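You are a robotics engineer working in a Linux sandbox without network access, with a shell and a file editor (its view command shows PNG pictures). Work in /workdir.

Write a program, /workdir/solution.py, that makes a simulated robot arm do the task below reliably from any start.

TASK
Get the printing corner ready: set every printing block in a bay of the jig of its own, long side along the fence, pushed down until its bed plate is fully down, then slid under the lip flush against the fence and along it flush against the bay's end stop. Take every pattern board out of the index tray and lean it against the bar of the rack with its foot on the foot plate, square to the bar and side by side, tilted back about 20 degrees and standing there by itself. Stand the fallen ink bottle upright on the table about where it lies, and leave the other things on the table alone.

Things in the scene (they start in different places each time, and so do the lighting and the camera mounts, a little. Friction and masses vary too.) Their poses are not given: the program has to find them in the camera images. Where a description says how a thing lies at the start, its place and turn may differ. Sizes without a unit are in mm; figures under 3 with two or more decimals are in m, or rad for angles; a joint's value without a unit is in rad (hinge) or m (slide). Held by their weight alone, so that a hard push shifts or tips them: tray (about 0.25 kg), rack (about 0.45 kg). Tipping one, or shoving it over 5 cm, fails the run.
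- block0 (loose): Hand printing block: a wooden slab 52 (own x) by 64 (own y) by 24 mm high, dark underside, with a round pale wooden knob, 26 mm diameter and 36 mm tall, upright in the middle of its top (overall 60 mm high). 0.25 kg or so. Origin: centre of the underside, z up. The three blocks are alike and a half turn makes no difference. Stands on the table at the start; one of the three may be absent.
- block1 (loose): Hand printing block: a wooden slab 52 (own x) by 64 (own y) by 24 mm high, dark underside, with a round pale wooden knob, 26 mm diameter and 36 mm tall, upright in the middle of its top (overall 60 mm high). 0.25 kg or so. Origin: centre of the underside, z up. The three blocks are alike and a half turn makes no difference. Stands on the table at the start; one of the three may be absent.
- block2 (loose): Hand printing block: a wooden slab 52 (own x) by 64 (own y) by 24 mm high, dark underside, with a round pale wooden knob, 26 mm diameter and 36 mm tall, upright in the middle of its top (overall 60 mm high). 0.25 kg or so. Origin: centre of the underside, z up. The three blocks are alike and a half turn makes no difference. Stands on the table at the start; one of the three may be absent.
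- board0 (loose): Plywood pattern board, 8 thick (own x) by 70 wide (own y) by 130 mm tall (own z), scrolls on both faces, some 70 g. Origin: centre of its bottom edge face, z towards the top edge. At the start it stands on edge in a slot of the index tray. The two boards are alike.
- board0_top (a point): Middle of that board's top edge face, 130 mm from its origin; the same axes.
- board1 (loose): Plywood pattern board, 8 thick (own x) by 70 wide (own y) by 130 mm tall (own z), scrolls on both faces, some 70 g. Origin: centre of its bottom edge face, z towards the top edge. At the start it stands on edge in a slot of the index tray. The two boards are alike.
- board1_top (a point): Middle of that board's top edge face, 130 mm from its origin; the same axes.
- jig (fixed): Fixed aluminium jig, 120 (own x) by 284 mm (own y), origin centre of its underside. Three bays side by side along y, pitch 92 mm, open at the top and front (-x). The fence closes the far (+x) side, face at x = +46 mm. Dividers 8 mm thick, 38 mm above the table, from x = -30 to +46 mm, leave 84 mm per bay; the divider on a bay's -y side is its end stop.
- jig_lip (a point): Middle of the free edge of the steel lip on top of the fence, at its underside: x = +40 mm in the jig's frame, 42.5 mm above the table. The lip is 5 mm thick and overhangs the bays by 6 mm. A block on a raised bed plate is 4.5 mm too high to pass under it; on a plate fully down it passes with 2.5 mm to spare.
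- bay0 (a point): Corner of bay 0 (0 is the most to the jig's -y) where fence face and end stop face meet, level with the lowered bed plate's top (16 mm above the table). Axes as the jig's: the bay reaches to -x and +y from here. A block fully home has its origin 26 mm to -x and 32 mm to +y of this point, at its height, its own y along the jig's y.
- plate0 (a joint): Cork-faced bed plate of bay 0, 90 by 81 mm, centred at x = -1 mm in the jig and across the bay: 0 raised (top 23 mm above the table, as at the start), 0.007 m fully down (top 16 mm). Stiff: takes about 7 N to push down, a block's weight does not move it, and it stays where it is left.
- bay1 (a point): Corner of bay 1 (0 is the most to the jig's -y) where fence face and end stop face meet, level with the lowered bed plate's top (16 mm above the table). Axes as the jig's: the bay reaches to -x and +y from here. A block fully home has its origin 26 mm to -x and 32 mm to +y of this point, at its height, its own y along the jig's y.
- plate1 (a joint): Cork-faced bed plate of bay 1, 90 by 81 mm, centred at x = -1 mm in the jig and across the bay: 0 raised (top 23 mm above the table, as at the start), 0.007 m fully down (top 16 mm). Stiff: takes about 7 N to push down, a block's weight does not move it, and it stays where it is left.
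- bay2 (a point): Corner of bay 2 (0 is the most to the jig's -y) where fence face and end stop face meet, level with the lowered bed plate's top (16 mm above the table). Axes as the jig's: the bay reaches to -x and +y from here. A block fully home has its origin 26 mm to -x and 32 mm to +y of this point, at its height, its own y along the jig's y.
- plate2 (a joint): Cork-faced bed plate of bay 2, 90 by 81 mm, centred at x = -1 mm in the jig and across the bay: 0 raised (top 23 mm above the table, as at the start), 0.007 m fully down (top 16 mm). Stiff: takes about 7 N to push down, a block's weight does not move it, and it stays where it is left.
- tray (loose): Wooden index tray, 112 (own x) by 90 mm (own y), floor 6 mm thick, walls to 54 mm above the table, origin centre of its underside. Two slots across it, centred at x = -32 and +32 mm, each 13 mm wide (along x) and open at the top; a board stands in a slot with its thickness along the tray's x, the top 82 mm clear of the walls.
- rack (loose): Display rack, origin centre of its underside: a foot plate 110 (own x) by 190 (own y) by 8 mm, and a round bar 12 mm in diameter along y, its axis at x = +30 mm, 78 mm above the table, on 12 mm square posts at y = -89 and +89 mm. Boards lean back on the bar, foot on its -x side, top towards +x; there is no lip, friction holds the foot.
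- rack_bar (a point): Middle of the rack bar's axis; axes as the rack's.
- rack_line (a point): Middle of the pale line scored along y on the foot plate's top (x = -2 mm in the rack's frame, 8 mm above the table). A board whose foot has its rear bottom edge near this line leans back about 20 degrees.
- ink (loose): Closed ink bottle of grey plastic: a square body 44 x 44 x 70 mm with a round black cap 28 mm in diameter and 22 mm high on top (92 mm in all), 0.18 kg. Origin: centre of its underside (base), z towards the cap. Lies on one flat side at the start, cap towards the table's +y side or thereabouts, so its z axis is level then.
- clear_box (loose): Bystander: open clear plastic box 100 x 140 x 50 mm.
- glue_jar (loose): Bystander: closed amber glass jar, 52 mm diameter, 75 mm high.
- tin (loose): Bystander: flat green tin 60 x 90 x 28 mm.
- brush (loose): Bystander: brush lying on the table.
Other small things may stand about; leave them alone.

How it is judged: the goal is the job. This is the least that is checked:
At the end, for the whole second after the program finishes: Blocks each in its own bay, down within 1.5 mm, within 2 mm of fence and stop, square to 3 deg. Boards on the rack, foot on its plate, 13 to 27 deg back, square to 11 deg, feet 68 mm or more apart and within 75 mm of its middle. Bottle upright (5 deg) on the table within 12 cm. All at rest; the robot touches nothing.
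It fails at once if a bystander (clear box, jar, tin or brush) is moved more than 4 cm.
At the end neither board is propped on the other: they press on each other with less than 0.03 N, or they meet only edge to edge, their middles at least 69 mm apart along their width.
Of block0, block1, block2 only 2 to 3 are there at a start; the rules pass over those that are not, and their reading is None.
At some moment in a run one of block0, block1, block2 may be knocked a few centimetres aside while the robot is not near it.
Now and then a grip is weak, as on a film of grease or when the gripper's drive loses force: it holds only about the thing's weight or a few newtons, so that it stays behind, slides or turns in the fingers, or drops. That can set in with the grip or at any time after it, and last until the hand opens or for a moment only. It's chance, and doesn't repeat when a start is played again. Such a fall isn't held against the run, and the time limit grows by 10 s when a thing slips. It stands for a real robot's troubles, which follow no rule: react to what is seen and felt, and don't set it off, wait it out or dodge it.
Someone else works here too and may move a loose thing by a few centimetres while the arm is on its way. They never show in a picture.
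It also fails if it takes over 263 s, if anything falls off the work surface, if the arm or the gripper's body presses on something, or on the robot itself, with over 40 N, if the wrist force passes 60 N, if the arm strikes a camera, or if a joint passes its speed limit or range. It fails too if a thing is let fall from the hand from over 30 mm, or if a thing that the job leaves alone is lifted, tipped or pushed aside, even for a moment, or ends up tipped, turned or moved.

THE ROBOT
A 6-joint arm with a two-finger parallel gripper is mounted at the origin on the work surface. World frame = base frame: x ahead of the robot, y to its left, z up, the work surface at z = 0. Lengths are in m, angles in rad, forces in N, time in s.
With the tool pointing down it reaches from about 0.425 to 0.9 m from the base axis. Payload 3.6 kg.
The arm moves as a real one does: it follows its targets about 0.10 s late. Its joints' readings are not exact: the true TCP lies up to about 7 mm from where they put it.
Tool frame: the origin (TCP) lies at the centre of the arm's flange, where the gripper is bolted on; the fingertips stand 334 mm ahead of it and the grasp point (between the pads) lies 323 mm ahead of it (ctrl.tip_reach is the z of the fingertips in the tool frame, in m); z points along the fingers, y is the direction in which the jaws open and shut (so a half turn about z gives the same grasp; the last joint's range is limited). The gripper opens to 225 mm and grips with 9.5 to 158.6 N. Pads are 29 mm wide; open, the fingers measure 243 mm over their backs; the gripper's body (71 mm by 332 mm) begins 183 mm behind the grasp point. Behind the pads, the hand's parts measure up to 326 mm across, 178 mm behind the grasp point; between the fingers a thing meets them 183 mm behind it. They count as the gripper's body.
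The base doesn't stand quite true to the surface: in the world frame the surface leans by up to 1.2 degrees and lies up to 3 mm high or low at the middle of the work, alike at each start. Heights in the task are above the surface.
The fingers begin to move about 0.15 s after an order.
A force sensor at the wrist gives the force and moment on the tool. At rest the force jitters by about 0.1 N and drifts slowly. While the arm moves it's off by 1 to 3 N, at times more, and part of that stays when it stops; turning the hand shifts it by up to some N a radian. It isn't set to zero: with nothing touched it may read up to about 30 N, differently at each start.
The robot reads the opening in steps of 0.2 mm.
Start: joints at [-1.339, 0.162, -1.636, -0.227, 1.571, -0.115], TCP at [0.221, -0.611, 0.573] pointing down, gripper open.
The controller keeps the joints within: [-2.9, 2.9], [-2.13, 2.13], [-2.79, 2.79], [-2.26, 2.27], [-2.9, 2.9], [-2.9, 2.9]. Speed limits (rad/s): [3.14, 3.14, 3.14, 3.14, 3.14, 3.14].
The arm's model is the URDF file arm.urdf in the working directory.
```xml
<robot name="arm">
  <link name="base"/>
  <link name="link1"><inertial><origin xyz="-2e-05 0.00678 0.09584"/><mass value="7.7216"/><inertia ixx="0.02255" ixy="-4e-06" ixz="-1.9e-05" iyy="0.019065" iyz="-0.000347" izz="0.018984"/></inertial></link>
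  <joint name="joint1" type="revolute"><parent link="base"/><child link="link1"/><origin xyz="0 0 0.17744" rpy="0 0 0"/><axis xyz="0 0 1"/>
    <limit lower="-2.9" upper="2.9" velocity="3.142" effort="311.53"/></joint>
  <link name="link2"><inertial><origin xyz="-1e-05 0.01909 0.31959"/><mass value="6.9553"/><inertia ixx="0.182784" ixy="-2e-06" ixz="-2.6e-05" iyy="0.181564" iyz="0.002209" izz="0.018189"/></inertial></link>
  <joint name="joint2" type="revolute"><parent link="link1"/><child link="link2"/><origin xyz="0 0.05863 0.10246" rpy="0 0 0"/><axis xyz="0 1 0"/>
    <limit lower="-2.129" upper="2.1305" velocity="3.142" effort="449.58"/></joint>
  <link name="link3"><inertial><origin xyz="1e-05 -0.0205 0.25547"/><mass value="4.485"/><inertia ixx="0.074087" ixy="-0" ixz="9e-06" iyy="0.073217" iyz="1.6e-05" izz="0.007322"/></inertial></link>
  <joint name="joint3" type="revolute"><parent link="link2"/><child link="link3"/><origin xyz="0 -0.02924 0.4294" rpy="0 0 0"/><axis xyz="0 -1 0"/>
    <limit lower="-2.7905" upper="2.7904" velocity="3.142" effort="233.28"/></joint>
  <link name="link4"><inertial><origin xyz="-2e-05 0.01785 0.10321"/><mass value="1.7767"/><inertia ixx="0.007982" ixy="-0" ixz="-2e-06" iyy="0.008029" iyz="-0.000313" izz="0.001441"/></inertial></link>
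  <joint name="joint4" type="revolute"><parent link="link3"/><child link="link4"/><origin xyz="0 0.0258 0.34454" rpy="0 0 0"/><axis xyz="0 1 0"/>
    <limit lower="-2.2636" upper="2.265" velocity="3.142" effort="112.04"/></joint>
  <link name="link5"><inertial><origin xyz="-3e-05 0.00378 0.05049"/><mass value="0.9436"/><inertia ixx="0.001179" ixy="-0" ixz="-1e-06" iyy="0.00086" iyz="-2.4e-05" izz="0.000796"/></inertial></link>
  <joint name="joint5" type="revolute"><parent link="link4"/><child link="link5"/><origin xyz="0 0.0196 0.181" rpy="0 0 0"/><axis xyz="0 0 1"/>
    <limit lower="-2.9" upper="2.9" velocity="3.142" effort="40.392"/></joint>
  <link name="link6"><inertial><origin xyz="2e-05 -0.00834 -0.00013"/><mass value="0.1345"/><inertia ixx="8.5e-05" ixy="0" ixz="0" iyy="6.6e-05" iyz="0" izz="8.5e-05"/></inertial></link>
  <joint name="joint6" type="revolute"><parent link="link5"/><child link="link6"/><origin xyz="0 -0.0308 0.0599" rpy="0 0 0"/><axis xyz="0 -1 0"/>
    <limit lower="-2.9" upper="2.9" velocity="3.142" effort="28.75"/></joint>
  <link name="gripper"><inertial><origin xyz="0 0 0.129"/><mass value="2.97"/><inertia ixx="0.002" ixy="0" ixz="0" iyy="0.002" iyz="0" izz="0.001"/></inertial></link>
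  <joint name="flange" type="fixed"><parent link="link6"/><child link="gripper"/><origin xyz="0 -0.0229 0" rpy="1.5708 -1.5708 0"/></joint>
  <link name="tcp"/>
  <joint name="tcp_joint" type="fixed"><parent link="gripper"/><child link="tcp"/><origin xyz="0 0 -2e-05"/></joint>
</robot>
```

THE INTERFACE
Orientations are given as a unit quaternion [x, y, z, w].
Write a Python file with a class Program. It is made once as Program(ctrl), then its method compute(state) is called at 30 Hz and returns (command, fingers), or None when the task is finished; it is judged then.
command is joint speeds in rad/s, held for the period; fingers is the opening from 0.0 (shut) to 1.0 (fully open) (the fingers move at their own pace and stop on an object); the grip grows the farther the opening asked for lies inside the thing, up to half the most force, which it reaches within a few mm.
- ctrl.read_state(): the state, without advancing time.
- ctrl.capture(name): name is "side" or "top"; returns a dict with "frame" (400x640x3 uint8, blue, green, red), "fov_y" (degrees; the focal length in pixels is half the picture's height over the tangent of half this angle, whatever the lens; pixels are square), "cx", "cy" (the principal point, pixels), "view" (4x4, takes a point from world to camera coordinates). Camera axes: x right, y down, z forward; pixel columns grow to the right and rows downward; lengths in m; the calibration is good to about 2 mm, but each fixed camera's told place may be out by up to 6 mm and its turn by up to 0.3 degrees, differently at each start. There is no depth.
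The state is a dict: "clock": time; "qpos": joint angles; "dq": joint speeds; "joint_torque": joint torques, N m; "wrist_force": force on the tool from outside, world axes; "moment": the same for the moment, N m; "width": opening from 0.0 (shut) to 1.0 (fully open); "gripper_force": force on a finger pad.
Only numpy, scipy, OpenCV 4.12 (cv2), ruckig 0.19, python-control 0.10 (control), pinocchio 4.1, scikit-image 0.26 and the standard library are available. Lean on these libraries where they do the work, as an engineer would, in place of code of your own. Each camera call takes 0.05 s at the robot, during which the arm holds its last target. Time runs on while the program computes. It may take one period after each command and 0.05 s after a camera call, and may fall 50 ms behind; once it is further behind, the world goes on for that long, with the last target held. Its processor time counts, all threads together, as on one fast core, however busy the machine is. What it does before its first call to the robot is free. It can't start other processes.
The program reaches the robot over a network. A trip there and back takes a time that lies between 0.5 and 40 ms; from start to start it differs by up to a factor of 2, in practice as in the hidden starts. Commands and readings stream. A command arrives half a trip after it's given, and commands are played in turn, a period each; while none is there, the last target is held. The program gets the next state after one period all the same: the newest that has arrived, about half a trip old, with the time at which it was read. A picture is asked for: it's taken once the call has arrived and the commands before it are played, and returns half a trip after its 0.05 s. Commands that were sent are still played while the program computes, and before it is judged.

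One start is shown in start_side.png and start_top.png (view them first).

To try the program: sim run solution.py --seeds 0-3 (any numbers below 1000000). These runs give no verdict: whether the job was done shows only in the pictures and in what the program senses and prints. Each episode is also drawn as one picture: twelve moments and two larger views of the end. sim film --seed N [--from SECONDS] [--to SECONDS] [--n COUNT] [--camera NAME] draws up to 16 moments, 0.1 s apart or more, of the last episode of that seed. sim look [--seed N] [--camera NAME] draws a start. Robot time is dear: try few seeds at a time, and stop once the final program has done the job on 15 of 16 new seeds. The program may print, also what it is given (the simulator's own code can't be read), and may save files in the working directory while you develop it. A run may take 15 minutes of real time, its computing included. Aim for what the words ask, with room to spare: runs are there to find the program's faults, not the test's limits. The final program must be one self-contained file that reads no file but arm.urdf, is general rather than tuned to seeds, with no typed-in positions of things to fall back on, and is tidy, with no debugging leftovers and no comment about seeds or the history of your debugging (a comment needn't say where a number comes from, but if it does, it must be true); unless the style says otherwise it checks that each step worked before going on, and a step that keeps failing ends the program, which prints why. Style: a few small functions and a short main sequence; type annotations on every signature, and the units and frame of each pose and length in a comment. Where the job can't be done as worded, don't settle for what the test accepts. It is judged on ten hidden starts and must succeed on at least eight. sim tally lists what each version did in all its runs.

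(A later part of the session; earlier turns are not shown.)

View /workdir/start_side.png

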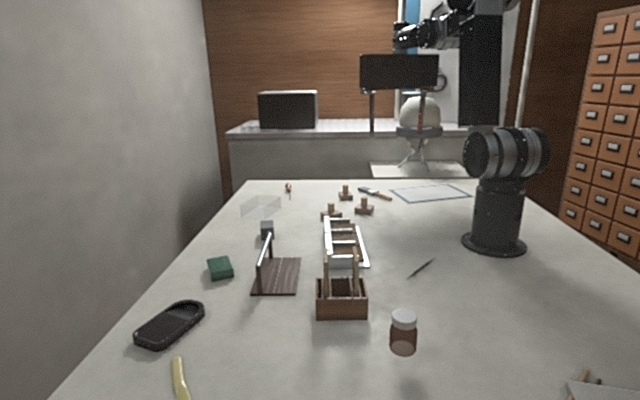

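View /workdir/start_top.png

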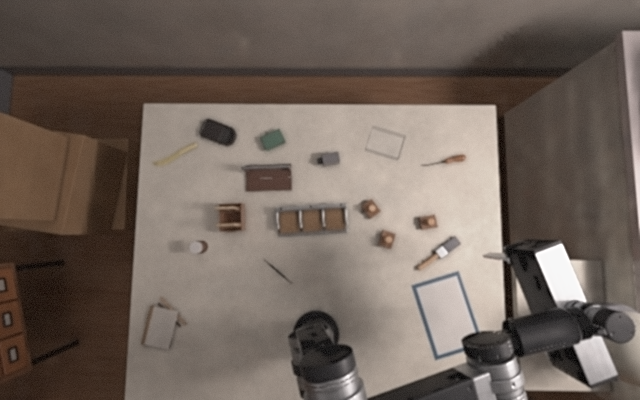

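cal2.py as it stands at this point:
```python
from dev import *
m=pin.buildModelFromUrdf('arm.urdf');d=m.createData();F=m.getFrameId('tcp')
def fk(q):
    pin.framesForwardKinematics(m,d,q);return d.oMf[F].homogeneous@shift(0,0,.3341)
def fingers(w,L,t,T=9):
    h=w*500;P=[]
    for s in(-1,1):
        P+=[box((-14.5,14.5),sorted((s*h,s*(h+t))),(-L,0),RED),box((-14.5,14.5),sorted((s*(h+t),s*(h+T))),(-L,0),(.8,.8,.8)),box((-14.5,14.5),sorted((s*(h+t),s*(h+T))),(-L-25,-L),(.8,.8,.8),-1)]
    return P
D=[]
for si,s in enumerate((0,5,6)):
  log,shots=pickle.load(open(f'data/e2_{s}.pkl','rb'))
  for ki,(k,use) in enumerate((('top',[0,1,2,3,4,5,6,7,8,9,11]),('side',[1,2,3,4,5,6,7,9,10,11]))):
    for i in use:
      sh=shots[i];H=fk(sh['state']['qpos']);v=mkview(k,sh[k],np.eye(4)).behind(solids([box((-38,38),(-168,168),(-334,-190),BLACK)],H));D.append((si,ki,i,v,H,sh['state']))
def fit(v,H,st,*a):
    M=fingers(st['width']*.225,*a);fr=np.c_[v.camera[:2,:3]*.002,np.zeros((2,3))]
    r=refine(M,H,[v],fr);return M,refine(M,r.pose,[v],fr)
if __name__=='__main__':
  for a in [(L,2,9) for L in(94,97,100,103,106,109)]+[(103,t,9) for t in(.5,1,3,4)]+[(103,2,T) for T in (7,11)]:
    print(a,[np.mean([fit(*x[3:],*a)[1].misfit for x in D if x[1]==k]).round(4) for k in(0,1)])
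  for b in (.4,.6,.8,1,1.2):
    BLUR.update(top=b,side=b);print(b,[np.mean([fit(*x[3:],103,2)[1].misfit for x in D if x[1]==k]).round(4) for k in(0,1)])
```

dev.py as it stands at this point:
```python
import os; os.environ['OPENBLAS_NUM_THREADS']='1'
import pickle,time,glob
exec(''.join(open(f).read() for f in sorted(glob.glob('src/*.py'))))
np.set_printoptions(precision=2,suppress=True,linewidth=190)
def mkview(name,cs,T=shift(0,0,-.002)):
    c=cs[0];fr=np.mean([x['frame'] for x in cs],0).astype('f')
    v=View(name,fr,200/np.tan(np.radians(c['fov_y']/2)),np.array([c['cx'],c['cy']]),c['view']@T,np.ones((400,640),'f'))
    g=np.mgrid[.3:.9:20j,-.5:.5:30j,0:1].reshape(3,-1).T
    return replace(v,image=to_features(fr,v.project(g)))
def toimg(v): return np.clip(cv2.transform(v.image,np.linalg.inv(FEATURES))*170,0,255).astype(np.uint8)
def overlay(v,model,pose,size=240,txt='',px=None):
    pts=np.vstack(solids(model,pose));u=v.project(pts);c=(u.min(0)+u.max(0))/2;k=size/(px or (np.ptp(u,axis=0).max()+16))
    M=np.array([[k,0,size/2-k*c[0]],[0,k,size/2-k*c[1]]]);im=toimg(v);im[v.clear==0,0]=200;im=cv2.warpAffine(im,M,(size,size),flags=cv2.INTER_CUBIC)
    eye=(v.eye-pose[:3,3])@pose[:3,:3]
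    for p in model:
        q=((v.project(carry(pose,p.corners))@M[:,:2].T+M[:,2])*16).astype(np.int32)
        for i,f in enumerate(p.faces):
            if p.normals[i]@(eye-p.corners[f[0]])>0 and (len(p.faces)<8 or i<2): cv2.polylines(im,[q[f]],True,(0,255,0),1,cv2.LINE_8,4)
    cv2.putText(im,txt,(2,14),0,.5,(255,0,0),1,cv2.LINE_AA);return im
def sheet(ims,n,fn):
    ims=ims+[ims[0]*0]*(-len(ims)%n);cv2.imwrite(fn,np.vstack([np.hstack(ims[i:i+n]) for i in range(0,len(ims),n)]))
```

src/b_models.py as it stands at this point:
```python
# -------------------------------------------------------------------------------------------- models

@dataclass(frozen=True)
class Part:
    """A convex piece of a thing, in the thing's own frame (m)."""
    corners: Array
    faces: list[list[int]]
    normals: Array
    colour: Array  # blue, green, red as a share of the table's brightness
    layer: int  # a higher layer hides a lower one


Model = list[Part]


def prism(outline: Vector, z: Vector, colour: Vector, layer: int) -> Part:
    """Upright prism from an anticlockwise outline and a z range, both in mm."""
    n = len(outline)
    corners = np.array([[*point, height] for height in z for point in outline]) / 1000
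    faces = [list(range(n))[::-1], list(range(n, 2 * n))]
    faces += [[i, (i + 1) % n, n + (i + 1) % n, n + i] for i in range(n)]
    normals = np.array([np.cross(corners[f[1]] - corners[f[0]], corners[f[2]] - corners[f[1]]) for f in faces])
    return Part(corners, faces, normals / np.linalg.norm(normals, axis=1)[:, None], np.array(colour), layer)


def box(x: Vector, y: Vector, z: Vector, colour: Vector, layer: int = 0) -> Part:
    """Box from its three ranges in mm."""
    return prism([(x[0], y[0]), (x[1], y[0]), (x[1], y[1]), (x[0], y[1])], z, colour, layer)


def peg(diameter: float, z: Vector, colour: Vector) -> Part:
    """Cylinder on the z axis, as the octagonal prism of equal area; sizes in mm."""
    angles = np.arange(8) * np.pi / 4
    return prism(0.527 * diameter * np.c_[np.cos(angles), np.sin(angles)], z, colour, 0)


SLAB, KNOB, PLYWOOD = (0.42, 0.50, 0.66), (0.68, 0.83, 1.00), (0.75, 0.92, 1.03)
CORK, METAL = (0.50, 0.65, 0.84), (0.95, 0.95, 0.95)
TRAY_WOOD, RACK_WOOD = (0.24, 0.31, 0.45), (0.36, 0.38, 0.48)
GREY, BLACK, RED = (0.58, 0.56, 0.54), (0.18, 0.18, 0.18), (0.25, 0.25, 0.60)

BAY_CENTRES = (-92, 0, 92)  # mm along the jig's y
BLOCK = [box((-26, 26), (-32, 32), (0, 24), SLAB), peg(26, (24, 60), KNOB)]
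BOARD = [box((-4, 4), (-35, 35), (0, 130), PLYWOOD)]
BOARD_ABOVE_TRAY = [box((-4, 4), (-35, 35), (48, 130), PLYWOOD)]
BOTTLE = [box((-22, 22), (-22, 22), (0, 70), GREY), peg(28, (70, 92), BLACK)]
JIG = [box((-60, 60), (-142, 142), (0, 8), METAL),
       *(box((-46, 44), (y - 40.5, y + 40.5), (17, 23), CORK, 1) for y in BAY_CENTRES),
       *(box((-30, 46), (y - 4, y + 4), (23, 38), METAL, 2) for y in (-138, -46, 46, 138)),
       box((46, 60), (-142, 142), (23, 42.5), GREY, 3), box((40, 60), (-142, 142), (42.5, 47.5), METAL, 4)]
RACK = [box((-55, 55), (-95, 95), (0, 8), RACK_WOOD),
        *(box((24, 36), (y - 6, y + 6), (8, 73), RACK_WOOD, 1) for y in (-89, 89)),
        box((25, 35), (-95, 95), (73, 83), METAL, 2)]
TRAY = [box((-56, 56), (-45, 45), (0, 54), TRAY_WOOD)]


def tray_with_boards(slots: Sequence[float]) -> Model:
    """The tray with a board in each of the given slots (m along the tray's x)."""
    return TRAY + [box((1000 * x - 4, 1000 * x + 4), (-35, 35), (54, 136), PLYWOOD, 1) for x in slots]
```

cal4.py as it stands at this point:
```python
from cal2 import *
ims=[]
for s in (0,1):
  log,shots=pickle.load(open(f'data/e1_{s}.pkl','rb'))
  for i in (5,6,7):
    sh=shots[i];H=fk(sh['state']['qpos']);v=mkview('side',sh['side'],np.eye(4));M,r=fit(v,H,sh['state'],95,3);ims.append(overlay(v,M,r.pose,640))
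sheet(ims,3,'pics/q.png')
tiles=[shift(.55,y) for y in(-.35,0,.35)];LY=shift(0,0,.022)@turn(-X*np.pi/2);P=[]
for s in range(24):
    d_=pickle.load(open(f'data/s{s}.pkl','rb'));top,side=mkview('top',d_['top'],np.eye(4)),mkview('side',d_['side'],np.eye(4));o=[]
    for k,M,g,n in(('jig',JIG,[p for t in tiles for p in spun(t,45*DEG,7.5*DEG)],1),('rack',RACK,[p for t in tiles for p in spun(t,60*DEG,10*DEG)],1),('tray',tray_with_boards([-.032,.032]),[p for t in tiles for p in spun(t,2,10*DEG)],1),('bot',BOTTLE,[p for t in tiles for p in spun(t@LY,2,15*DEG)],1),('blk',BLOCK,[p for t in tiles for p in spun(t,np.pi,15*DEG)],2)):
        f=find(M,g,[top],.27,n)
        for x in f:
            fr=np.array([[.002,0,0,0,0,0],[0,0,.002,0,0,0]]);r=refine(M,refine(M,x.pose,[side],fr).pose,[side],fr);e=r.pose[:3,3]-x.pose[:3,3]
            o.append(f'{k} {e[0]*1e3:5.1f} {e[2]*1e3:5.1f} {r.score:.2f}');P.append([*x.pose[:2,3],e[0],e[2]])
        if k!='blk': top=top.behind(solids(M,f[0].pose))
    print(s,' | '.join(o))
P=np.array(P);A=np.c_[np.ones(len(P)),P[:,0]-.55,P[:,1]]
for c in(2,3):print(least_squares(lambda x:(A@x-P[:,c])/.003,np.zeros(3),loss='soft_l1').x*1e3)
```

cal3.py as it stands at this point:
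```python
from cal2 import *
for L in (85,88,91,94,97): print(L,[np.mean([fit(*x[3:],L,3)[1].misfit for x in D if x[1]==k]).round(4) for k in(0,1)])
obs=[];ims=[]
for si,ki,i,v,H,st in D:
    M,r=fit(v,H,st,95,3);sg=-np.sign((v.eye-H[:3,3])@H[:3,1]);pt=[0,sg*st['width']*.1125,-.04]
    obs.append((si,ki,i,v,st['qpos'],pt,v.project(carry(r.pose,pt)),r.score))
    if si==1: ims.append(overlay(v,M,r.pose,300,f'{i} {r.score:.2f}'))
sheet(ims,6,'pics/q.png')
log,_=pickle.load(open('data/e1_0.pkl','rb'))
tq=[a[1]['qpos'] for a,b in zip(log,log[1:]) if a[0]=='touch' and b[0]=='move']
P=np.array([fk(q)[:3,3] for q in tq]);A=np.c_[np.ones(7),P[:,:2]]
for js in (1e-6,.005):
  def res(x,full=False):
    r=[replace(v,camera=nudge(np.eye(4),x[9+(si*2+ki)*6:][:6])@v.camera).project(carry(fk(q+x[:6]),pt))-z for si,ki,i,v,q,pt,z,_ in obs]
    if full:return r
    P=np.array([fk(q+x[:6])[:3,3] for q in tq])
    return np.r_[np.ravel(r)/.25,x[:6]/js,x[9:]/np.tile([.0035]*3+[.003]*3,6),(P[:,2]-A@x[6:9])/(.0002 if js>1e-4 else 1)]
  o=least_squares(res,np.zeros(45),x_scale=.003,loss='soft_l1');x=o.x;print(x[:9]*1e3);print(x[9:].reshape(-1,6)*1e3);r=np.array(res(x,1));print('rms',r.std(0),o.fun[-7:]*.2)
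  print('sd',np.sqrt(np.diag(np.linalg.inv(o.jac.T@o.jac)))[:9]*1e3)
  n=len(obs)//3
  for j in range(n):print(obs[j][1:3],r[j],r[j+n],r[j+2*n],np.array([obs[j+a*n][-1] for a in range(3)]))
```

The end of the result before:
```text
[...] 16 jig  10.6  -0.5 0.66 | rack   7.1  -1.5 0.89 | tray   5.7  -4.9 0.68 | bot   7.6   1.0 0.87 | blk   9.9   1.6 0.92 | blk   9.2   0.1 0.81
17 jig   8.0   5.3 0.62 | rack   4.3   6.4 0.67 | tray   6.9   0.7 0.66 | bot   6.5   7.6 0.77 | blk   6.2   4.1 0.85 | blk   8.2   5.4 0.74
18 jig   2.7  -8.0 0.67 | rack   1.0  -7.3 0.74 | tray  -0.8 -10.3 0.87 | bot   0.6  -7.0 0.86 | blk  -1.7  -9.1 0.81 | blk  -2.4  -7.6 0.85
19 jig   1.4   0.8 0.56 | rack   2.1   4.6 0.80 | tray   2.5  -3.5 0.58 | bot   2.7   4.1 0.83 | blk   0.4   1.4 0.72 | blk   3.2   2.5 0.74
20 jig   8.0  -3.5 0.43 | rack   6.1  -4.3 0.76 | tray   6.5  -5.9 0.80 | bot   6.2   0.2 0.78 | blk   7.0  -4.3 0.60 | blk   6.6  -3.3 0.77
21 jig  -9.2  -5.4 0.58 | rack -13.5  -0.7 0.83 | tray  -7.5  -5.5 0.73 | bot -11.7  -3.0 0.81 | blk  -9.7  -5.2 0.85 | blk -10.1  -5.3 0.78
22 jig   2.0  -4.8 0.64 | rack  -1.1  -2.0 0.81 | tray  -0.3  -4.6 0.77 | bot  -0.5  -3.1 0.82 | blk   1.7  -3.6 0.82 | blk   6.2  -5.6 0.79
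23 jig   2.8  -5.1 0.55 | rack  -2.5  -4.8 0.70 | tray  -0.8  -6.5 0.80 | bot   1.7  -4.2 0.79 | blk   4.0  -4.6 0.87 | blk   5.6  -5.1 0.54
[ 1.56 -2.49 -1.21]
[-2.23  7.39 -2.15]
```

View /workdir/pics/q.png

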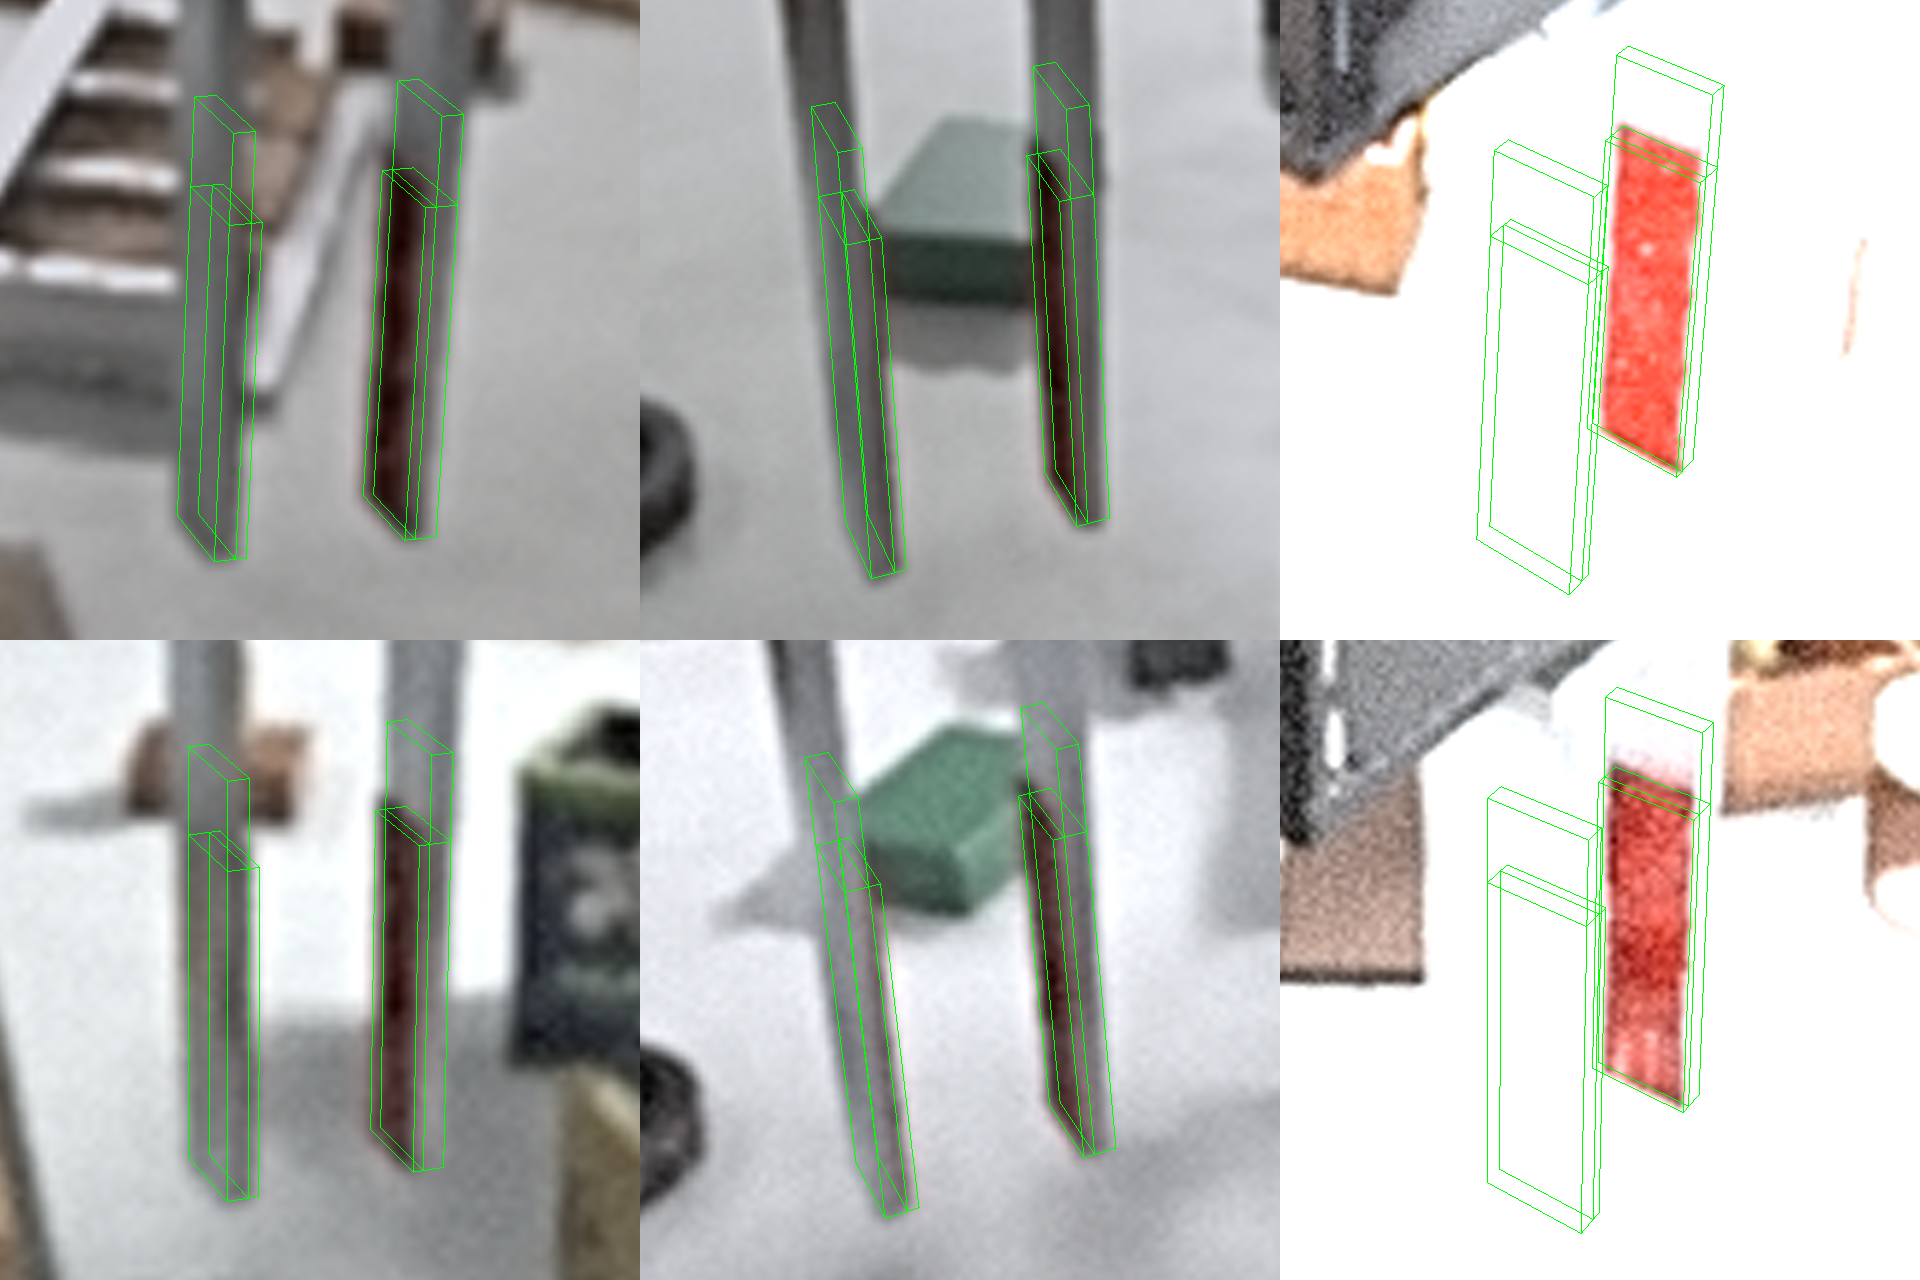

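```bash
cd /workdir; cat >> src/b_models.py <<'E'
def fingers(gap: float) -> Model:
    """The front ends of both fingers, pads a gap (m) apart, in the hand's frame."""
    parts = []
    for sign in (-1, 1):
        pad, back = (sorted(sign * (500 * gap + np.array(depth))) for depth in ((0, 2.5), (2.5, 10)))
        parts += [box((-13.5, 13.5), pad, (-101, -1), RED), box((-14.5, 14.5), back, (-101, 0), METAL),
                  box((-15.5, 15.5), back, (-125, -101), METAL, -1)]
    return parts


E
python - <<'E'
p='src/b_models.py';s=open(p).read()
s=s.replace("TRAY = [box((-56, 56), (-45, 45), (0, 54), TRAY_WOOD)]","TRAY = [box((-56, 56), (-45, 45), (0, 54), SLAB), box((-52, 52), (-41, 41), (53.9, 54), TRAY_INSIDE, 1)]").replace("TRAY_WOOD, RACK_WOOD = (0.24, 0.31, 0.45)","TRAY_INSIDE, RACK_WOOD = (0.26, 0.32, 0.43)").replace("(54, 136), PLYWOOD, 1)","(54, 136), PLYWOOD, 2)")
open(p,'w').write(s)
E
cat > cal3.py <<'E'
from cal2 import *
for si,s in((0,0),(3,1)):
  log,shots=pickle.load(open(f'data/e1_{s}.pkl','rb'))
  for i in range(1,7):
    sh=shots[i];D.append((si,1,20+i,mkview('side',sh['side'],np.eye(4)),fk(sh['state']['qpos']),sh['state']))
obs=[]
for si,ki,i,v,H,st in D:
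    M=fingers(st['width']*.225);fr=np.c_[v.camera[:2,:3]*.002,np.zeros((2,3))];r=refine(M,refine(M,H,[v],fr*2).pose,[v],fr);pt=[0,0,-.04]
    obs.append((si,ki,i,v,st['qpos'],pt,v.project(carry(r.pose,pt)),r.score))
log,_=pickle.load(open('data/e1_0.pkl','rb'))
tq=[a[1]['qpos'] for a,b in zip(log,log[1:]) if a[0]=='touch' and b[0]=='move']
P=np.array([fk(q)[:3,3] for q in tq]);A=np.c_[np.ones(7),P[:,:2]-[.55,0]]
for js in (1e-6,.004):
  def res(x,full=False):
    r=[replace(v,camera=nudge(np.eye(4),x[9+(si*2+ki)*6:][:6])@v.camera).project(carry(fk(q+x[:6]),pt))-z for si,ki,i,v,q,pt,z,_ in obs]
    if full:return r
    P=np.array([fk(q+x[:6])[:3,3] for q in tq])
    return np.r_[np.ravel(r)/.3,x[:6]/js,x[9:]/np.tile([.003]*3+[.0025]*3,8),(x[6:9]-[-.002,.007,-.002])/[.001,.003,.001],(P[:,2]-A@x[6:9])/(.0002 if js>1e-4 else 1)]
  o=least_squares(res,np.zeros(57),x_scale=.003,loss='soft_l1');x=o.x;print(x[:9]*1e3);print(x[9:].reshape(-1,6)*1e3);r=np.array(res(x,1));print('rms',r.std(0),o.fun[-7:]*.2)
  print('sd',np.sqrt(np.diag(np.linalg.inv(o.jac.T@o.jac)))[:9]*1e3)
  for key in sorted({o_[1:3] for o_ in obs}) if js>1e-4 else []:print(key,*[r[j] for j in range(len(obs)) if obs[j][1:3]==key])
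print([(fk(q+x[:6])-fk(q))[:3,3]*1e3 for q in tq])
E
python cal3.py
```

```text
Traceback (most recent call last):
  File "/workdir/cal3.py", line 8, in <module>
    M=fingers(st['width']*.225);fr=np.c_[v.camera[:2,:3]*.002,np.zeros((2,3))];r=refine(M,refine(M,H,[v],fr*2).pose,[v],fr);pt=[0,0,-.04]
TypeError: fingers() missing 2 required positional arguments: 'L' and 't'
```

```bash
cd /workdir; sed -i '1a from dev import fingers' cal3.py; python cal3.py
```

```text
[ 0. -0.  0. -0.  0. -0. -2.  7. -2.]
[[  0.43  -3.75 -14.01   2.43  -1.33  -0.47]
 [  0.85  -1.06  -0.75  -0.42  -2.39  -0.59]
 [  0.21  -0.25 -10.26   0.15  -0.58   0.37]
 [  1.82  -4.3   -0.74  -0.24  -3.04   1.33]
 [  1.51   0.25 -13.47   0.06   0.52  -7.35]
 [  3.98  -3.28  -7.48   2.13  -3.21   4.37]
 [ -0.     0.     0.    -0.     0.    -0.  ]
 [  0.22   0.76  -0.24   3.41  -1.53   0.96]]
rms [0.47 0.52] [-0. -0. -0. -0. -0. -0. -0.]
sd [0. 0. 0. 0. 0. 0. 1. 3. 1.]
[ 1.58 -4.58  2.33 -5.76  3.71 -0.    0.12 10.3  -1.19]
[[ 0.5  -1.95 -2.9   1.61 -1.05  2.25]
 [ 1.26  0.26  0.91 -3.32  0.34 -2.89]
 [ 0.05  1.43  0.73 -0.77 -0.16  3.28]
 [ 0.7  -1.78  3.45 -1.86  0.5   1.63]
 [ 1.44  2.16 -1.84 -0.92  0.97 -4.08]
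 [ 3.48 -1.16 -4.12 -0.03 -0.18  3.51]
 [-0.   -0.   -0.    0.   -0.    0.  ]
 [ 2.61  1.61  1.34  0.49  0.13 -0.44]]
rms [0.35 0.46] [-0.1   0.01  0.03  0.11  0.07 -0.07  0.  ]
sd [1.27 1.22 2.61 3.54 1.03 4.   0.62 0.76 0.24]
(0, 0) [0.19 0.17] [0.02 0.13] [0.08 0.34]
(0, 1) [0.04 0.04] [-0.03  0.18] [0.13 0.41]
(0, 2) [-0.21 -0.62] [ 0.12 -0.67] [-0.53 -0.15]
(0, 3) [-0.75  0.44] [ 0.09 -0.51] [ 0.09 -0.37]
(0, 4) [-0.62 -0.6 ] [-0.67 -0.49] [-0.36 -0.16]
(0, 5) [-0.22 -0.02] [-0.29  0.33] [-0.12  0.23]
(0, 6) [ 0.89 -0.25] [ 0.72 -0.34] [-0.11 -0.02]
(0, 7) [0.6  0.19] [0.62 0.13] [0.78 0.05]
(0, 8) [0.36 0.2 ] [0.12 0.24] [0.1  0.22]
(0, 9) [-0.36 -0.36] [-0.37 -0.09] [-0.51 -0.18]
(0, 11) [0.13 0.55] [-0.15  0.41] [ 0.51 -0.48]
(1, 1) [ 0.19 -0.56] [ 0.21 -0.32] [-0.05  0.06]
(1, 2) [-0.05 -0.  ] [-0.27  2.17] [ 0.28 -0.25]
(1, 3) [-0.02 -0.66] [ 0.02 -0.23] [-0.24 -0.05]
(1, 4) [-0.23  0.33] [ 0.06 -0.44] [-0.05  0.11]
(1, 5) [ 0.37 -0.62] [ 0.08 -0.5 ] [ 0.08 -0.21]
(1, 6) [ 0.21 -0.  ] [-0.26  0.38] [-0.06  0.1 ]
(1, 7) [0.22 0.35] [0.04 0.49] [0.08 0.67]
(1, 9) [-0.24 -0.06] [ 0.22 -1.77] [-0.19 -0.48]
(1, 10) [0.24 0.09] [-0.55  0.14] [-0.13 -0.06]
(1, 11) [0.45 0.23] [0.1  0.37] [0.49 0.26]
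(1, 21) [0.02 0.25] [ 0.13 -0.04]
(1, 22) [0.57 0.  ] [ 0.17 -0.02]
(1, 23) [-0.82  0.14] [ 0.01 -0.02]
(1, 24) [-0.51  0.03] [-0.46  0.31]
(1, 25) [-0.33 -0.46] [-0.01  0.1 ]
(1, 26) [-0.56 -0.02] [-0.   -0.26]
[array([ 5.21, -1.8 ,  6.1 ]), array([ 4.74, -2.75,  4.25]), array([5.47, 0.7 , 5.4 ]), array([4.94, 2.36, 6.54]), array([4.58, 2.99, 4.19]), array([3.08, 4.57, 6.16]), array([1.2 , 5.4 , 5.77])]
```

```bash
cd /workdir; python - <<'E'
from cal2 import *
log,_=pickle.load(open('data/e1_0.pkl','rb'))
tq=[a[1]['qpos'] for a,b in zip(log,log[1:]) if a[0]=='touch' and b[0]=='move']
P=np.array([fk(q+np.array([1.5,-4.2,2.3,-5.0,3.7,0])/1e3)[:3,3] for q in tq]);A=np.c_[np.ones(7),P[:,:2]];c=np.linalg.lstsq(A,P[:,2])[0];print(c*1e3,(A@c-P[:,2])*1e3)
print(fk(np.array([0,0,-np.pi/2,0,np.pi/2,0])))
E
cat > src/d_arm.py <<'E'
# ----------------------------------------------------------------------------------------------- arm

PERIOD = 1 / 30  # s
FULL_GAP = 0.225  # m between the pads, fully open
# Calibration of the cell, from pictures of the fingers and from touching the bare surface: what to add
# to the joint readings (rad), and the table frame in the base frame.
JOINT_ZERO = np.array([1.5, -4.2, 2.3, -5.0, 3.7, 0.0]) / 1000
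TABLE = shift(z=-0.0058) @ turn([-0.0012, -0.0100, 0])
# The hand moves in polar coordinates: radius (m), bearing (rad), height (m), tilt about the radial and
# about the tangential direction (rad), twist (rad). At zero twist the jaws open tangentially.
POLAR_SPEED = np.array([0.35, 0.9, 0.3, 1.0, 0.8, 2.0])
POLAR_ACCELERATION = np.array([1.0, 1.8, 1.0, 2.2, 2.0, 5.0])
HAND_DOWN = turn(X * np.pi)
HAND_BODY = [box((-38, 38), (-168, 168), (-334, -185), BLACK)]  # in the hand's frame
CUBE = box((-1000, 1000), (-1000, 1000), (-1000, 1000), BLACK).corners


class Setback(Exception):
    """A step did not work; looking again and retrying may help."""


def to_polar(pose: Array) -> Array:
    """Polar coordinates of a hand pose."""
    bearing = heading(pose[:3, 3])
    local = (turn(-Z * bearing) @ pose @ HAND_DOWN.T)[:3, :3]
    tilt = np.cross(Z, local[:, 2]) / np.sinc(np.arccos(np.clip(local[2, 2], -1, 1)) / np.pi)
    twist = heading(turn(-tilt)[:3, :3] @ local[:, 0])
    return np.array([np.hypot(*pose[:2, 3]), bearing, pose[2, 3], tilt[0], tilt[1], twist])


def from_polar(polar: Vector) -> Array:
    """The hand pose with these polar coordinates."""
    radius, bearing, height, roll, pitch, twist = polar
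    return turn(Z * bearing) @ shift(radius, 0, height) @ turn([roll, pitch, 0]) @ turn(Z * twist) @ HAND_DOWN


def least_twist(pose: Array) -> Array:
    """Of the two hand poses that make the same grasp, the one that is easier on the last joint."""
    return min(pose, pose @ turn(Z * np.pi), key=lambda p: abs(to_polar(p)[5]))


class Arm:
    """Kinematics, motions and the gripper. Motions are generators of joint targets."""

    def __init__(self, tip_reach: float) -> None:
        self.model = pin.buildModelFromUrdf("arm.urdf")
        self.data = self.model.createData()
        self.tcp = self.model.getFrameId("tcp")
        self.reach = tip_reach  # m from the flange to the fingertips
        self.state: dict[str, Any] = {}
        self.target: Array | None = None  # joint readings (rad) asked for
        self.gap = FULL_GAP  # m asked for between the pads
        self.held: str | None = None  # name of what is in the hand

    def sense(self, state: dict[str, Any]) -> None:
        """Take in the newest readings."""
        self.state = state
        if self.target is None:
            self.target = np.array(state["qpos"])

    def forward(self, joints: Array) -> Array:
        """The hand pose at these joint readings (rad)."""
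        pin.framesForwardKinematics(self.model, self.data, joints + JOINT_ZERO)
        return relative(TABLE, self.data.oMf[self.tcp].homogeneous) @ shift(z=self.reach)

    def inverse(self, pose: Array, joints: Array) -> Array:
        """Joint readings (rad) for a hand pose, found by Newton steps from the given ones."""
        flange = pin.SE3(TABLE @ pose @ shift(z=-self.reach))
        for _ in range(25):
            pin.framesForwardKinematics(self.model, self.data, joints + JOINT_ZERO)
            error = pin.log6(self.data.oMf[self.tcp].actInv(flange)).vector
            if np.abs(error).max() < 1e-6 and np.all(np.abs(joints) < self.model.upperPositionLimit - 0.02):
                return joints
            jacobian = pin.computeFrameJacobian(self.model, self.data, joints + JOINT_ZERO, self.tcp)
            step = np.linalg.solve(jacobian, error)
            joints = joints + step / max(1.0, np.abs(step).max() / 0.4)
        raise Setback(f"the hand cannot reach {pose[:3, 3].round(3)}")

    def route(self, pose: Array) -> Array:
        """Joint readings (rad) at even steps on the way to a hand pose; a Setback if there is no way."""
        joints = [self.target]
        for polar in np.linspace(to_polar(self.goal), to_polar(pose), 7)[1:]:
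            joints.append(self.inverse(from_polar(polar), joints[-1]))
        return np.array(joints)

    def outline(self, joints: Array) -> list[Array]:
        """Convex solids (corners, m) that enclose the arm and the hand's body at these joints (rad)."""
        body = solids(HAND_BODY, self.forward(joints))
        halves = {2: (0.08, 0.13, 0.08), 3: (0.07, 0.13, 0.07), 4: (0.05, 0.11, 0.05), 6: (0.04, 0.06, 0.04)}
        frames = {i: relative(TABLE, self.data.oMi[i].homogeneous) for i in halves}
        shoulder, elbow, wrist, flange = (carry(frames[i], CUBE * half) for i, half in halves.items())
        links = (shoulder, elbow), (elbow, wrist), (carry(frames[4], CUBE * 0.05), flange)
        return body + [np.vstack(link) for link in links]

    @property
    def hand(self) -> Array:
        """The measured hand pose."""
        return self.forward(self.state["qpos"])

    @property
    def goal(self) -> Array:
        """The hand pose asked for."""
        return self.forward(self.target)

    @property
    def force(self) -> Array:
        """Wrist force reading (N, not zeroed)."""
        return self.state["wrist_force"]

    @property
    def width(self) -> float:
        """Measured distance (m) between the pads."""
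        return self.state["width"] * FULL_GAP

    def tick(self, pose: Array | None = None) -> Steps:
        """One control period towards a nearby hand pose, watching that what is held is still there."""
        yield self.target if pose is None else self.inverse(pose, self.target)

    def wait(self, seconds: float) -> Steps:
        """Hold still."""
        for _ in range(round(seconds / PERIOD)):
            yield from self.tick()

    def settle(self) -> Steps:
        """Come to rest; returns the mean wrist force (N) and moment (N m) as one vector."""
        yield from self.wait(0.2)
        readings = []
        for _ in range(5):
            yield from self.tick()
            readings.append(np.r_[self.force, self.state["moment"]])
        return np.mean(readings, axis=0)

    def move(self, pose: Array, speed: float = 0.5, guard: float = 20.0) -> Steps:
        """Move the hand to a pose at up to a speed (m/s); back off if the force changes by guard (N)."""
        start, zero = to_polar(self.goal), self.force
        way = to_polar(pose) - start
        route = self.route(pose)
        joint_way = np.abs(np.diff(route, axis=0)).max() * (len(route) - 1)
        length = np.linalg.norm(pose[:3, 3] - self.goal[:3, 3])
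        limits, profile = ruckig.InputParameter(1), ruckig.Trajectory(1)
        limits.target_position = [1.0]
        limits.max_velocity = [1 / max(*np.abs(way) / POLAR_SPEED, length / speed, joint_way / 2.2, 1e-3)]
        limits.max_acceleration = [1 / max(*np.abs(way) / POLAR_ACCELERATION, 1e-3)]
        limits.max_jerk = [8 * limits.max_acceleration[0]]
        ruckig.Ruckig(1).calculate(limits, profile)
        trail = [self.target] * 7
        for time in np.arange(PERIOD, profile.duration + PERIOD, PERIOD):
            yield from self.tick(from_polar(start + way * profile.at_time(time)[0][0]))
            trail.append(self.target)
            if np.linalg.norm(self.force - zero) > guard:
                for _ in range(10):
                    yield trail[-8]
                raise Setback(f"bumped into something at {self.hand[:3, 3].round(3)}")

    def feel(self, direction: Array, distance: float, speed: float, limit: float, zero: Array) -> Steps:
        """Creep (m/s) along a unit direction for up to a distance (m); returns whether a force of
        limit (N) over the wrist reading zero stopped the hand."""
        pose, pressed = self.goal, 0
        for _ in range(int(np.ceil(distance / speed / PERIOD))):
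            push = (zero[:3] - self.force) @ direction
            pressed = pressed + 1 if push > limit else 0
            if pressed == 2:
                return True
            if not pressed:
                pose = shift(*direction * speed * PERIOD) @ pose
            yield from self.tick(pose)
        return False

    def open_to(self, gap: float) -> Steps:
        """Let go and bring the pads a gap (m) apart, or as near to that as they will go."""
        self.held, self.gap = None, gap
        yield from self.wait(0.2)
        for _ in range(25):
            before = self.width
            yield from self.wait(0.1)
            if abs(self.width - before) < 0.0005:
                return

    def grip(self, name: str, size: float, squeeze: float) -> Steps:
        """Close on a thing of a known size (m), asking for a gap that is squeeze (m) smaller."""
        yield from self.open_to(size - squeeze)
        print(name, self.width, self.state["gripper_force"])
        if abs(self.width - size) > 0.003 or self.state["gripper_force"] < 0.5:
            raise Setback(f"missed the {name}: the pads closed to {self.width * 1000:.1f} mm")
        self.held = name


# ------------------------------------------------------------------------------------------- cameras

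WORK_AREA = np.mgrid[0.3:0.9:20j, -0.5:0.5:30j, 0:1].reshape(3, -1).T  # m: surface within reach, ahead


class Cameras:
    """Takes pictures, with each camera's told pose corrected so that it agrees with the arm."""

    def __init__(self, ctrl: Any, arm: Arm) -> None:
        self.ctrl, self.arm = ctrl, arm
        self.correction = {"top": np.eye(4), "side": np.eye(4)}  # in each camera's frame

    def take(self, name: str) -> View:
        """A picture from one camera, with the arm's pixels marked as hidden."""
        shot = self.ctrl.capture(name)
        frame = shot["frame"].astype(np.float32)
        view = View(name, frame, len(frame) / 2 / np.tan(shot["fov_y"] * DEG / 2), np.array([shot["cx"], shot["cy"]]),
                    self.correction[name] @ shot["view"] @ TABLE, np.ones(frame.shape[:2], np.float32))
        view = view.behind(self.arm.outline(self.arm.state["qpos"]))
        columns, rows = np.clip(view.project(WORK_AREA).astype(int), 0, np.array(frame.shape[1::-1]) - 1).T
        table = np.quantile(frame[rows, columns], 0.6, axis=0, method="inverted_cdf",
                            weights=view.clear[rows, columns] + 1e-3)
        return replace(view, image=cv2.transform(frame, FEATURES / table))

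    def look(self) -> Steps:
        """Let the arm come to rest; returns the top and the side view."""
        yield from self.arm.wait(0.25)
        views = self.take("top"), self.take("side")
        return views

    def correct(self, sightings: Sequence[tuple[View, Array, Array]]) -> None:
        """Fit one camera's correction to (view, point in m, pixel where it was seen)."""
        spread = np.repeat([0.003, 0.003], 3)  # m, rad: how far out a told pose usually is

        def residuals(error: Array) -> Array:
            change = nudge(np.eye(4), error * spread)
            misses = [replace(view, camera=change @ view.camera).project(point) - pixel
                      for view, point, pixel in sightings]
            return np.r_[np.ravel(misses) / 0.4, error]

        name = sightings[0][0].name
        error = least_squares(residuals, np.zeros(6), loss="soft_l1").x
        print(name, error.round(2), (residuals(error)[:-6] * .4).round(1))
        self.correction[name] = nudge(np.eye(4), error * spread) @ self.correction[name]


E
cat > src/e_task.py <<'E'
# ---------------------------------------------------------------------------------------------- task

TRAVEL_HEIGHT = 0.18
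SHOW_POSES = [(0.57, -0.72, 0.19, 0.52, 0, 0.8), (0.72, -0.35, 0.19, 0.6, 0, 0.8),
              (0.70, 0.10, 0.21, -0.65, 0, 2.3), (0.58, 0.75, 0.21, -0.52, 0, 2.3)]
SLOTS = (-0.032, 0.032)
LYING = shift(z=0.022) @ turn(-X * np.pi / 2)
TILES = [shift(0.55, y) for y in (-0.35, 0, 0.35)]


class Program:
    def __init__(self, ctrl: Any) -> None:
        self.arm = Arm(ctrl.tip_reach)
        self.cameras = Cameras(ctrl, self.arm)
        self.steps = self.main()

    def compute(self, state):
        arm = self.arm
        arm.sense(state)
        target = next(self.steps, None)
        if target is None:
            return None
        speeds = (target - arm.target) / PERIOD
        speeds /= max(1.0, np.abs(speeds).max() / 2.5)
        arm.target = arm.target + speeds * PERIOD
        return speeds, arm.gap / FULL_GAP

    def calibrate(self):
        arm = self.arm
        seen = {"top": [], "side": []}
        arm.gap = 0.11
        for polar in SHOW_POSES:
            yield from arm.move(from_polar(polar))
            yield from arm.wait(0.1)
            for view in (yield from self.cameras.look()):
                across = np.c_[0.002 * view.camera[:2, :3], np.zeros((2, 3))]
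                model, hand = fingers(arm.width), arm.hand
                fit = refine(model, refine(model, hand, [view], 2 * across).pose, [view], across)
                seen[view.name].append((view, carry(hand, -0.04 * Z), view.project(carry(fit.pose, -0.04 * Z))))
        for s in seen.values():
            self.cameras.correct(s)

    def peer(self, model, pose, above, top):
        arm = self.arm
        corners = np.vstack(solids(model, pose))
        area = 1 - replace(top, clear=np.ones_like(top.clear)).behind([np.vstack([corners + d * 0.02 for d in (X, -X, Y, -Y)])]).clear
        polar = to_polar(above)
        outwards = np.sign(polar[1])
        for aside, roll, twist in [(a, r, t) for a, r in ((0.06, 0.25), (0.08, 0.45), (0.14, 0.45), (0.22, 0.45), (0.35, 0.45)) for t in (polar[5], np.sign(polar[5]) * np.pi / 2)]:
            for side in (outwards, -outwards):
                spot = from_polar([polar[0], polar[1] + side * aside / polar[0], TRAVEL_HEIGHT if polar[2] < TRAVEL_HEIGHT else polar[2], -side * roll, 0, twist])
                try:
                    joints = arm.route(spot)[-1]
                except Setback:
                    continue
                if (replace(top, clear=area).behind(arm.outline(joints)).clear.sum()) > 0.95 * area.sum():
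                    print('peer', aside, roll, twist, side)
                    yield from arm.move(spot)
                    return (yield from self.cameras.look())
        raise Setback("no view")

    def block(self, pose, jig, bay, top):
        arm = self.arm
        G = shift(z=0.036) @ HAND_DOWN
        arm.gap = 0.05
        views = yield from self.peer(BLOCK, pose, least_twist(pose @ G), top)
        s = min((s for s in find(BLOCK, spun(pose, np.pi, 15 * DEG), [views[0].behind(solids(JIG, jig))], 0.06, 2) if s.score > .68), key=lambda s: apart(s.pose, pose))
        print('block', s.score, (s.pose - pose)[:2, 3], wrap(heading(s.pose[:3, 0]) - heading(pose[:3, 0]), np.pi) / DEG)
        grasp = least_twist(s.pose @ G)
        yield from arm.move(shift(z=0.05) @ grasp)
        yield from arm.move(grasp, 0.07, 8)
        yield from arm.grip("block", 0.026, 0.0005 * (1 + bay))
        yield from arm.move(shift(z=0.1) @ grasp)
        home = jig @ shift(0.020, BAY_CENTRES[bay] / 1000 - 0.010, 0.016)
        entry = least_twist(home @ shift(-0.015, 0.010, 0) @ G)
        yield from arm.move(shift(z=0.084) @ entry)
        yield from arm.move(shift(z=0.010) @ entry, 0.1, 8)
        zero = yield from arm.settle()
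        rel = lambda: (relative(home @ shift(z=0.036), arm.hand)[:3, 3] * 1000).round(1)
        hit = (yield from arm.feel(-Z, 0.0085, 0.005, 16, zero)) or (yield from arm.feel(-Z, 0.005, 0.0015, 16, zero))
        print('down', hit, rel())
        floor = arm.hand[2, 3]
        yield from arm.move(shift(z=floor + 0.0012 - entry[2, 3]) @ entry, 0.02, 50)
        zero = yield from arm.settle()
        hit = (yield from arm.feel(jig[:3, 0], 0.011, 0.012, 5, zero)) or (yield from arm.feel(jig[:3, 0], 0.01, 0.004, 5, zero))
        w = yield from arm.settle()
        print('fence', hit, rel(), (w - zero).round(2))
        yield from arm.move(shift(*-0.001 * jig[:3, 0]) @ arm.goal)
        hit = yield from arm.feel(-jig[:3, 1], 0.02, 0.005, 6, zero)
        w = yield from arm.settle()
        print('stop', hit, rel(), (w - zero).round(2))
        yield from arm.open_to(0.04)
        yield from arm.move(shift(z=0.12) @ arm.goal)

    def bottle(self, pose, top):
        arm = self.arm
        G = shift(0, 0.006, 0.028) @ turn(-X * (90 + 42) * DEG) @ turn(Z * np.pi / 2)
        arm.gap = 0.062
        views = yield from self.peer(BOTTLE, pose, least_twist(pose @ G), top)
        s = find(BOTTLE, spun(pose, np.pi, 15 * DEG), views, 0.06, 1)[0]
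        print('bottle', s.score, (s.pose - pose)[:2, 3])
        grasp = least_twist(s.pose @ G)
        yield from arm.move(shift(z=0.07) @ grasp)
        yield from arm.move(grasp, 0.07, 8)
        yield from arm.grip("bottle", 0.044, 0.001)
        yield from arm.move(shift(z=0.04) @ grasp)
        upright = s.pose @ shift(0, 0.022, 0.04) @ turn(X * np.pi / 2)
        end = upright @ relative(s.pose, grasp)
        yield from arm.move(shift(z=0.028) @ end)
        yield from arm.move(shift(z=0.005) @ end, 0.05, 8)
        zero = yield from arm.settle()
        hit = yield from arm.feel(-Z, 0.012, 0.003, 2, zero)
        print('stood', hit, (arm.hand - end)[2, 3])
        yield from arm.open_to(0.062)
        yield from arm.move(shift(z=0.16) @ arm.goal, 0.15)

    def board(self, tray, slots, rack, y, top):
        arm = self.arm
        G = shift(z=0.098) @ turn(Z * np.pi / 2) @ HAND_DOWN
        model = tray_with_boards(slots)
        arm.gap = 0.036
        views = yield from self.peer(model, tray, least_twist(tray @ shift(slots[0], 0, 0.006) @ G), top)
        s = find(model, spun(tray, 1, 1 / 6), views[:1], 0.06, 1)[0]
        print('tray', s.score, (s.pose - tray)[:2, 3])
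        grasp = least_twist(s.pose @ shift(slots[0], 0, 0.006) @ G)
        yield from arm.move(shift(z=0.055) @ grasp)
        yield from arm.move(grasp, 0.07, 8)
        yield from arm.grip("board", 0.008, 0.0007)
        yield from arm.move(shift(z=0.145) @ grasp, 0.12)
        lean = 19 * DEG
        foot = 0.030 - 0.070 * np.tan(lean) - 0.0075 / np.cos(lean)
        spot = shift(foot, y, 0.008) @ turn(Y * lean) @ shift(-0.004) @ G
        views = yield from self.peer(RACK, rack, least_twist(shift(z=0.148) @ rack @ spot), top)
        s = find(RACK, spun(rack, 1, 1 / 6), views[:1], 0.06, 1)[0]
        print('rack', s.score, (s.pose - rack)[:2, 3])
        end = least_twist(s.pose @ spot)
        yield from arm.move(shift(z=0.145) @ shift(*-0.01 * s.pose[:3, 0]) @ end)
        yield from arm.move(end @ shift(z=-0.004), 0.12, 8)
        zero = yield from arm.settle()
        hit = yield from arm.feel(end[:3, 2], 0.012, 0.003, 2, zero)
        print('leant', hit, (arm.hand - end)[2, 3])
        yield from arm.open_to(0.032)
        yield from arm.move(arm.goal @ shift(z=-0.08), 0.12)

    def main(self):
        arm = self.arm
        first = yield from self.cameras.look()
        yield from self.calibrate()
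        top, side = (replace(v, camera=self.cameras.correction[v.name] @ v.camera) for v in first)
        sweep = lambda base, span, pitch: [p for t in TILES for p in spun(t @ base, span * DEG, pitch * DEG)]
        jig = find(JIG, sweep(np.eye(4), 60, 7.5), [top], 0.27, 1)[0].pose
        top = top.behind(solids(JIG, jig))
        rack = find(RACK, sweep(np.eye(4), 100, 10), [top], 0.27, 1)[0].pose
        top = top.behind(solids(RACK, rack))
        tray = find(tray_with_boards(SLOTS), sweep(np.eye(4), 180, 10), [top], 0.27, 1)[0].pose
        top = top.behind(solids(tray_with_boards(SLOTS), tray))
        bottle = max(find(BOTTLE, sweep(LYING, 180, 15), [top, side], 0.27, 3), key=lambda s: s.score + likeness(BOTTLE, s.pose, side)).pose
        blocks = [s.pose for s in find(BLOCK, sweep(np.eye(4), 180, 15), [top], 0.27, 3) if s.score > 0.7]
        try:
            for i, b in enumerate(blocks):
                yield from self.block(b, jig, len(blocks) - 1 - i, top)
            yield from self.bottle(bottle, top)
            yield from self.board(tray, SLOTS[::-1], rack, -0.04, top)
            yield from self.board(tray, SLOTS[:1], rack, 0.04, top)
            yield from arm.move(from_polar([0.6, -1.3, 0.22, 0, 0, 1.5]))
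            yield from self.cameras.look()
        except Setback as e:
            print(e)
E
cat > wrap.py <<'E'


import pickle as _pk, time as _tm, builtins as _b
_P = Program
class _Ctrl:
    def __init__(s, c, o): s.c, s.o, s.tip_reach = c, o, c.tip_reach
    def capture(s, n):
        r = s.c.capture(n); _pk.dump(('shot', n, r, s.o.arm.state, s.o.cameras.correction[n]), s.o.f); s.o.f.flush(); return r
def print(*a):
    _b.print('[%.1f]' % _me.arm.state['clock'], *a)
class Program(_P):
    def __init__(s, ctrl):
        global _me; _me = s
        np.set_printoptions(precision=4, suppress=True, linewidth=200)
        s.f = open('data/run_SEED.pkl', 'wb'); super().__init__(_Ctrl(ctrl, s))
    def compute(s, st):
        r = super().compute(st)
        _pk.dump(('st', st, s.arm.target, s.arm.gap), s.f); s.f.flush()
        return r
E
cat > go.sh <<'E'
#!/bin/bash
# builds solution.py and runs it with logging on the given seeds
cd /workdir; cat src/*.py > solution.py; mkdir -p out
printf '%s\n' "$@" | xargs -P 3 -I{} sh -c 'cat solution.py wrap.py $EXTRA | sed s/run_SEED/run_{}/ > out/dev_{}.py; sim run out/dev_{}.py --seeds {} > out/{}.txt 2>&1'
for s in "$@"; do grep -v '^1 run' out/$s.txt | sed 's/(forces smoothed.*limit)//'; done
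E
chmod +x go.sh; python -c "
from dev import *
a=Arm(.3341)
for q in ([-1.339,0.162,-1.636,-0.227,1.571,-0.115],[-1.19,0.08,-1.82,-0.09,2.04,1.84],[.96,.12,-1.85,-.28,1.06,1.02]): print(to_polar(a.forward(np.array(q))))
print(np.__version__)"
```

```text
[-5.9  10.07 -1.15] [ 0.14 -0.04 -0.04 -0.1  -0.11  0.1   0.05]
[[ 1.   -0.    0.    0.59]
 [-0.   -1.    0.    0.07]
 [ 0.   -0.   -1.    0.32]
 [ 0.    0.    0.    1.  ]]
[ 0.65 -1.22  0.25 -0.01 -0.01 -0.01]
[ 0.58 -0.73  0.21  0.51 -0.01 -2.35]
[ 0.58  0.76  0.21 -0.51  0.   -0.79]
2.3.5
```

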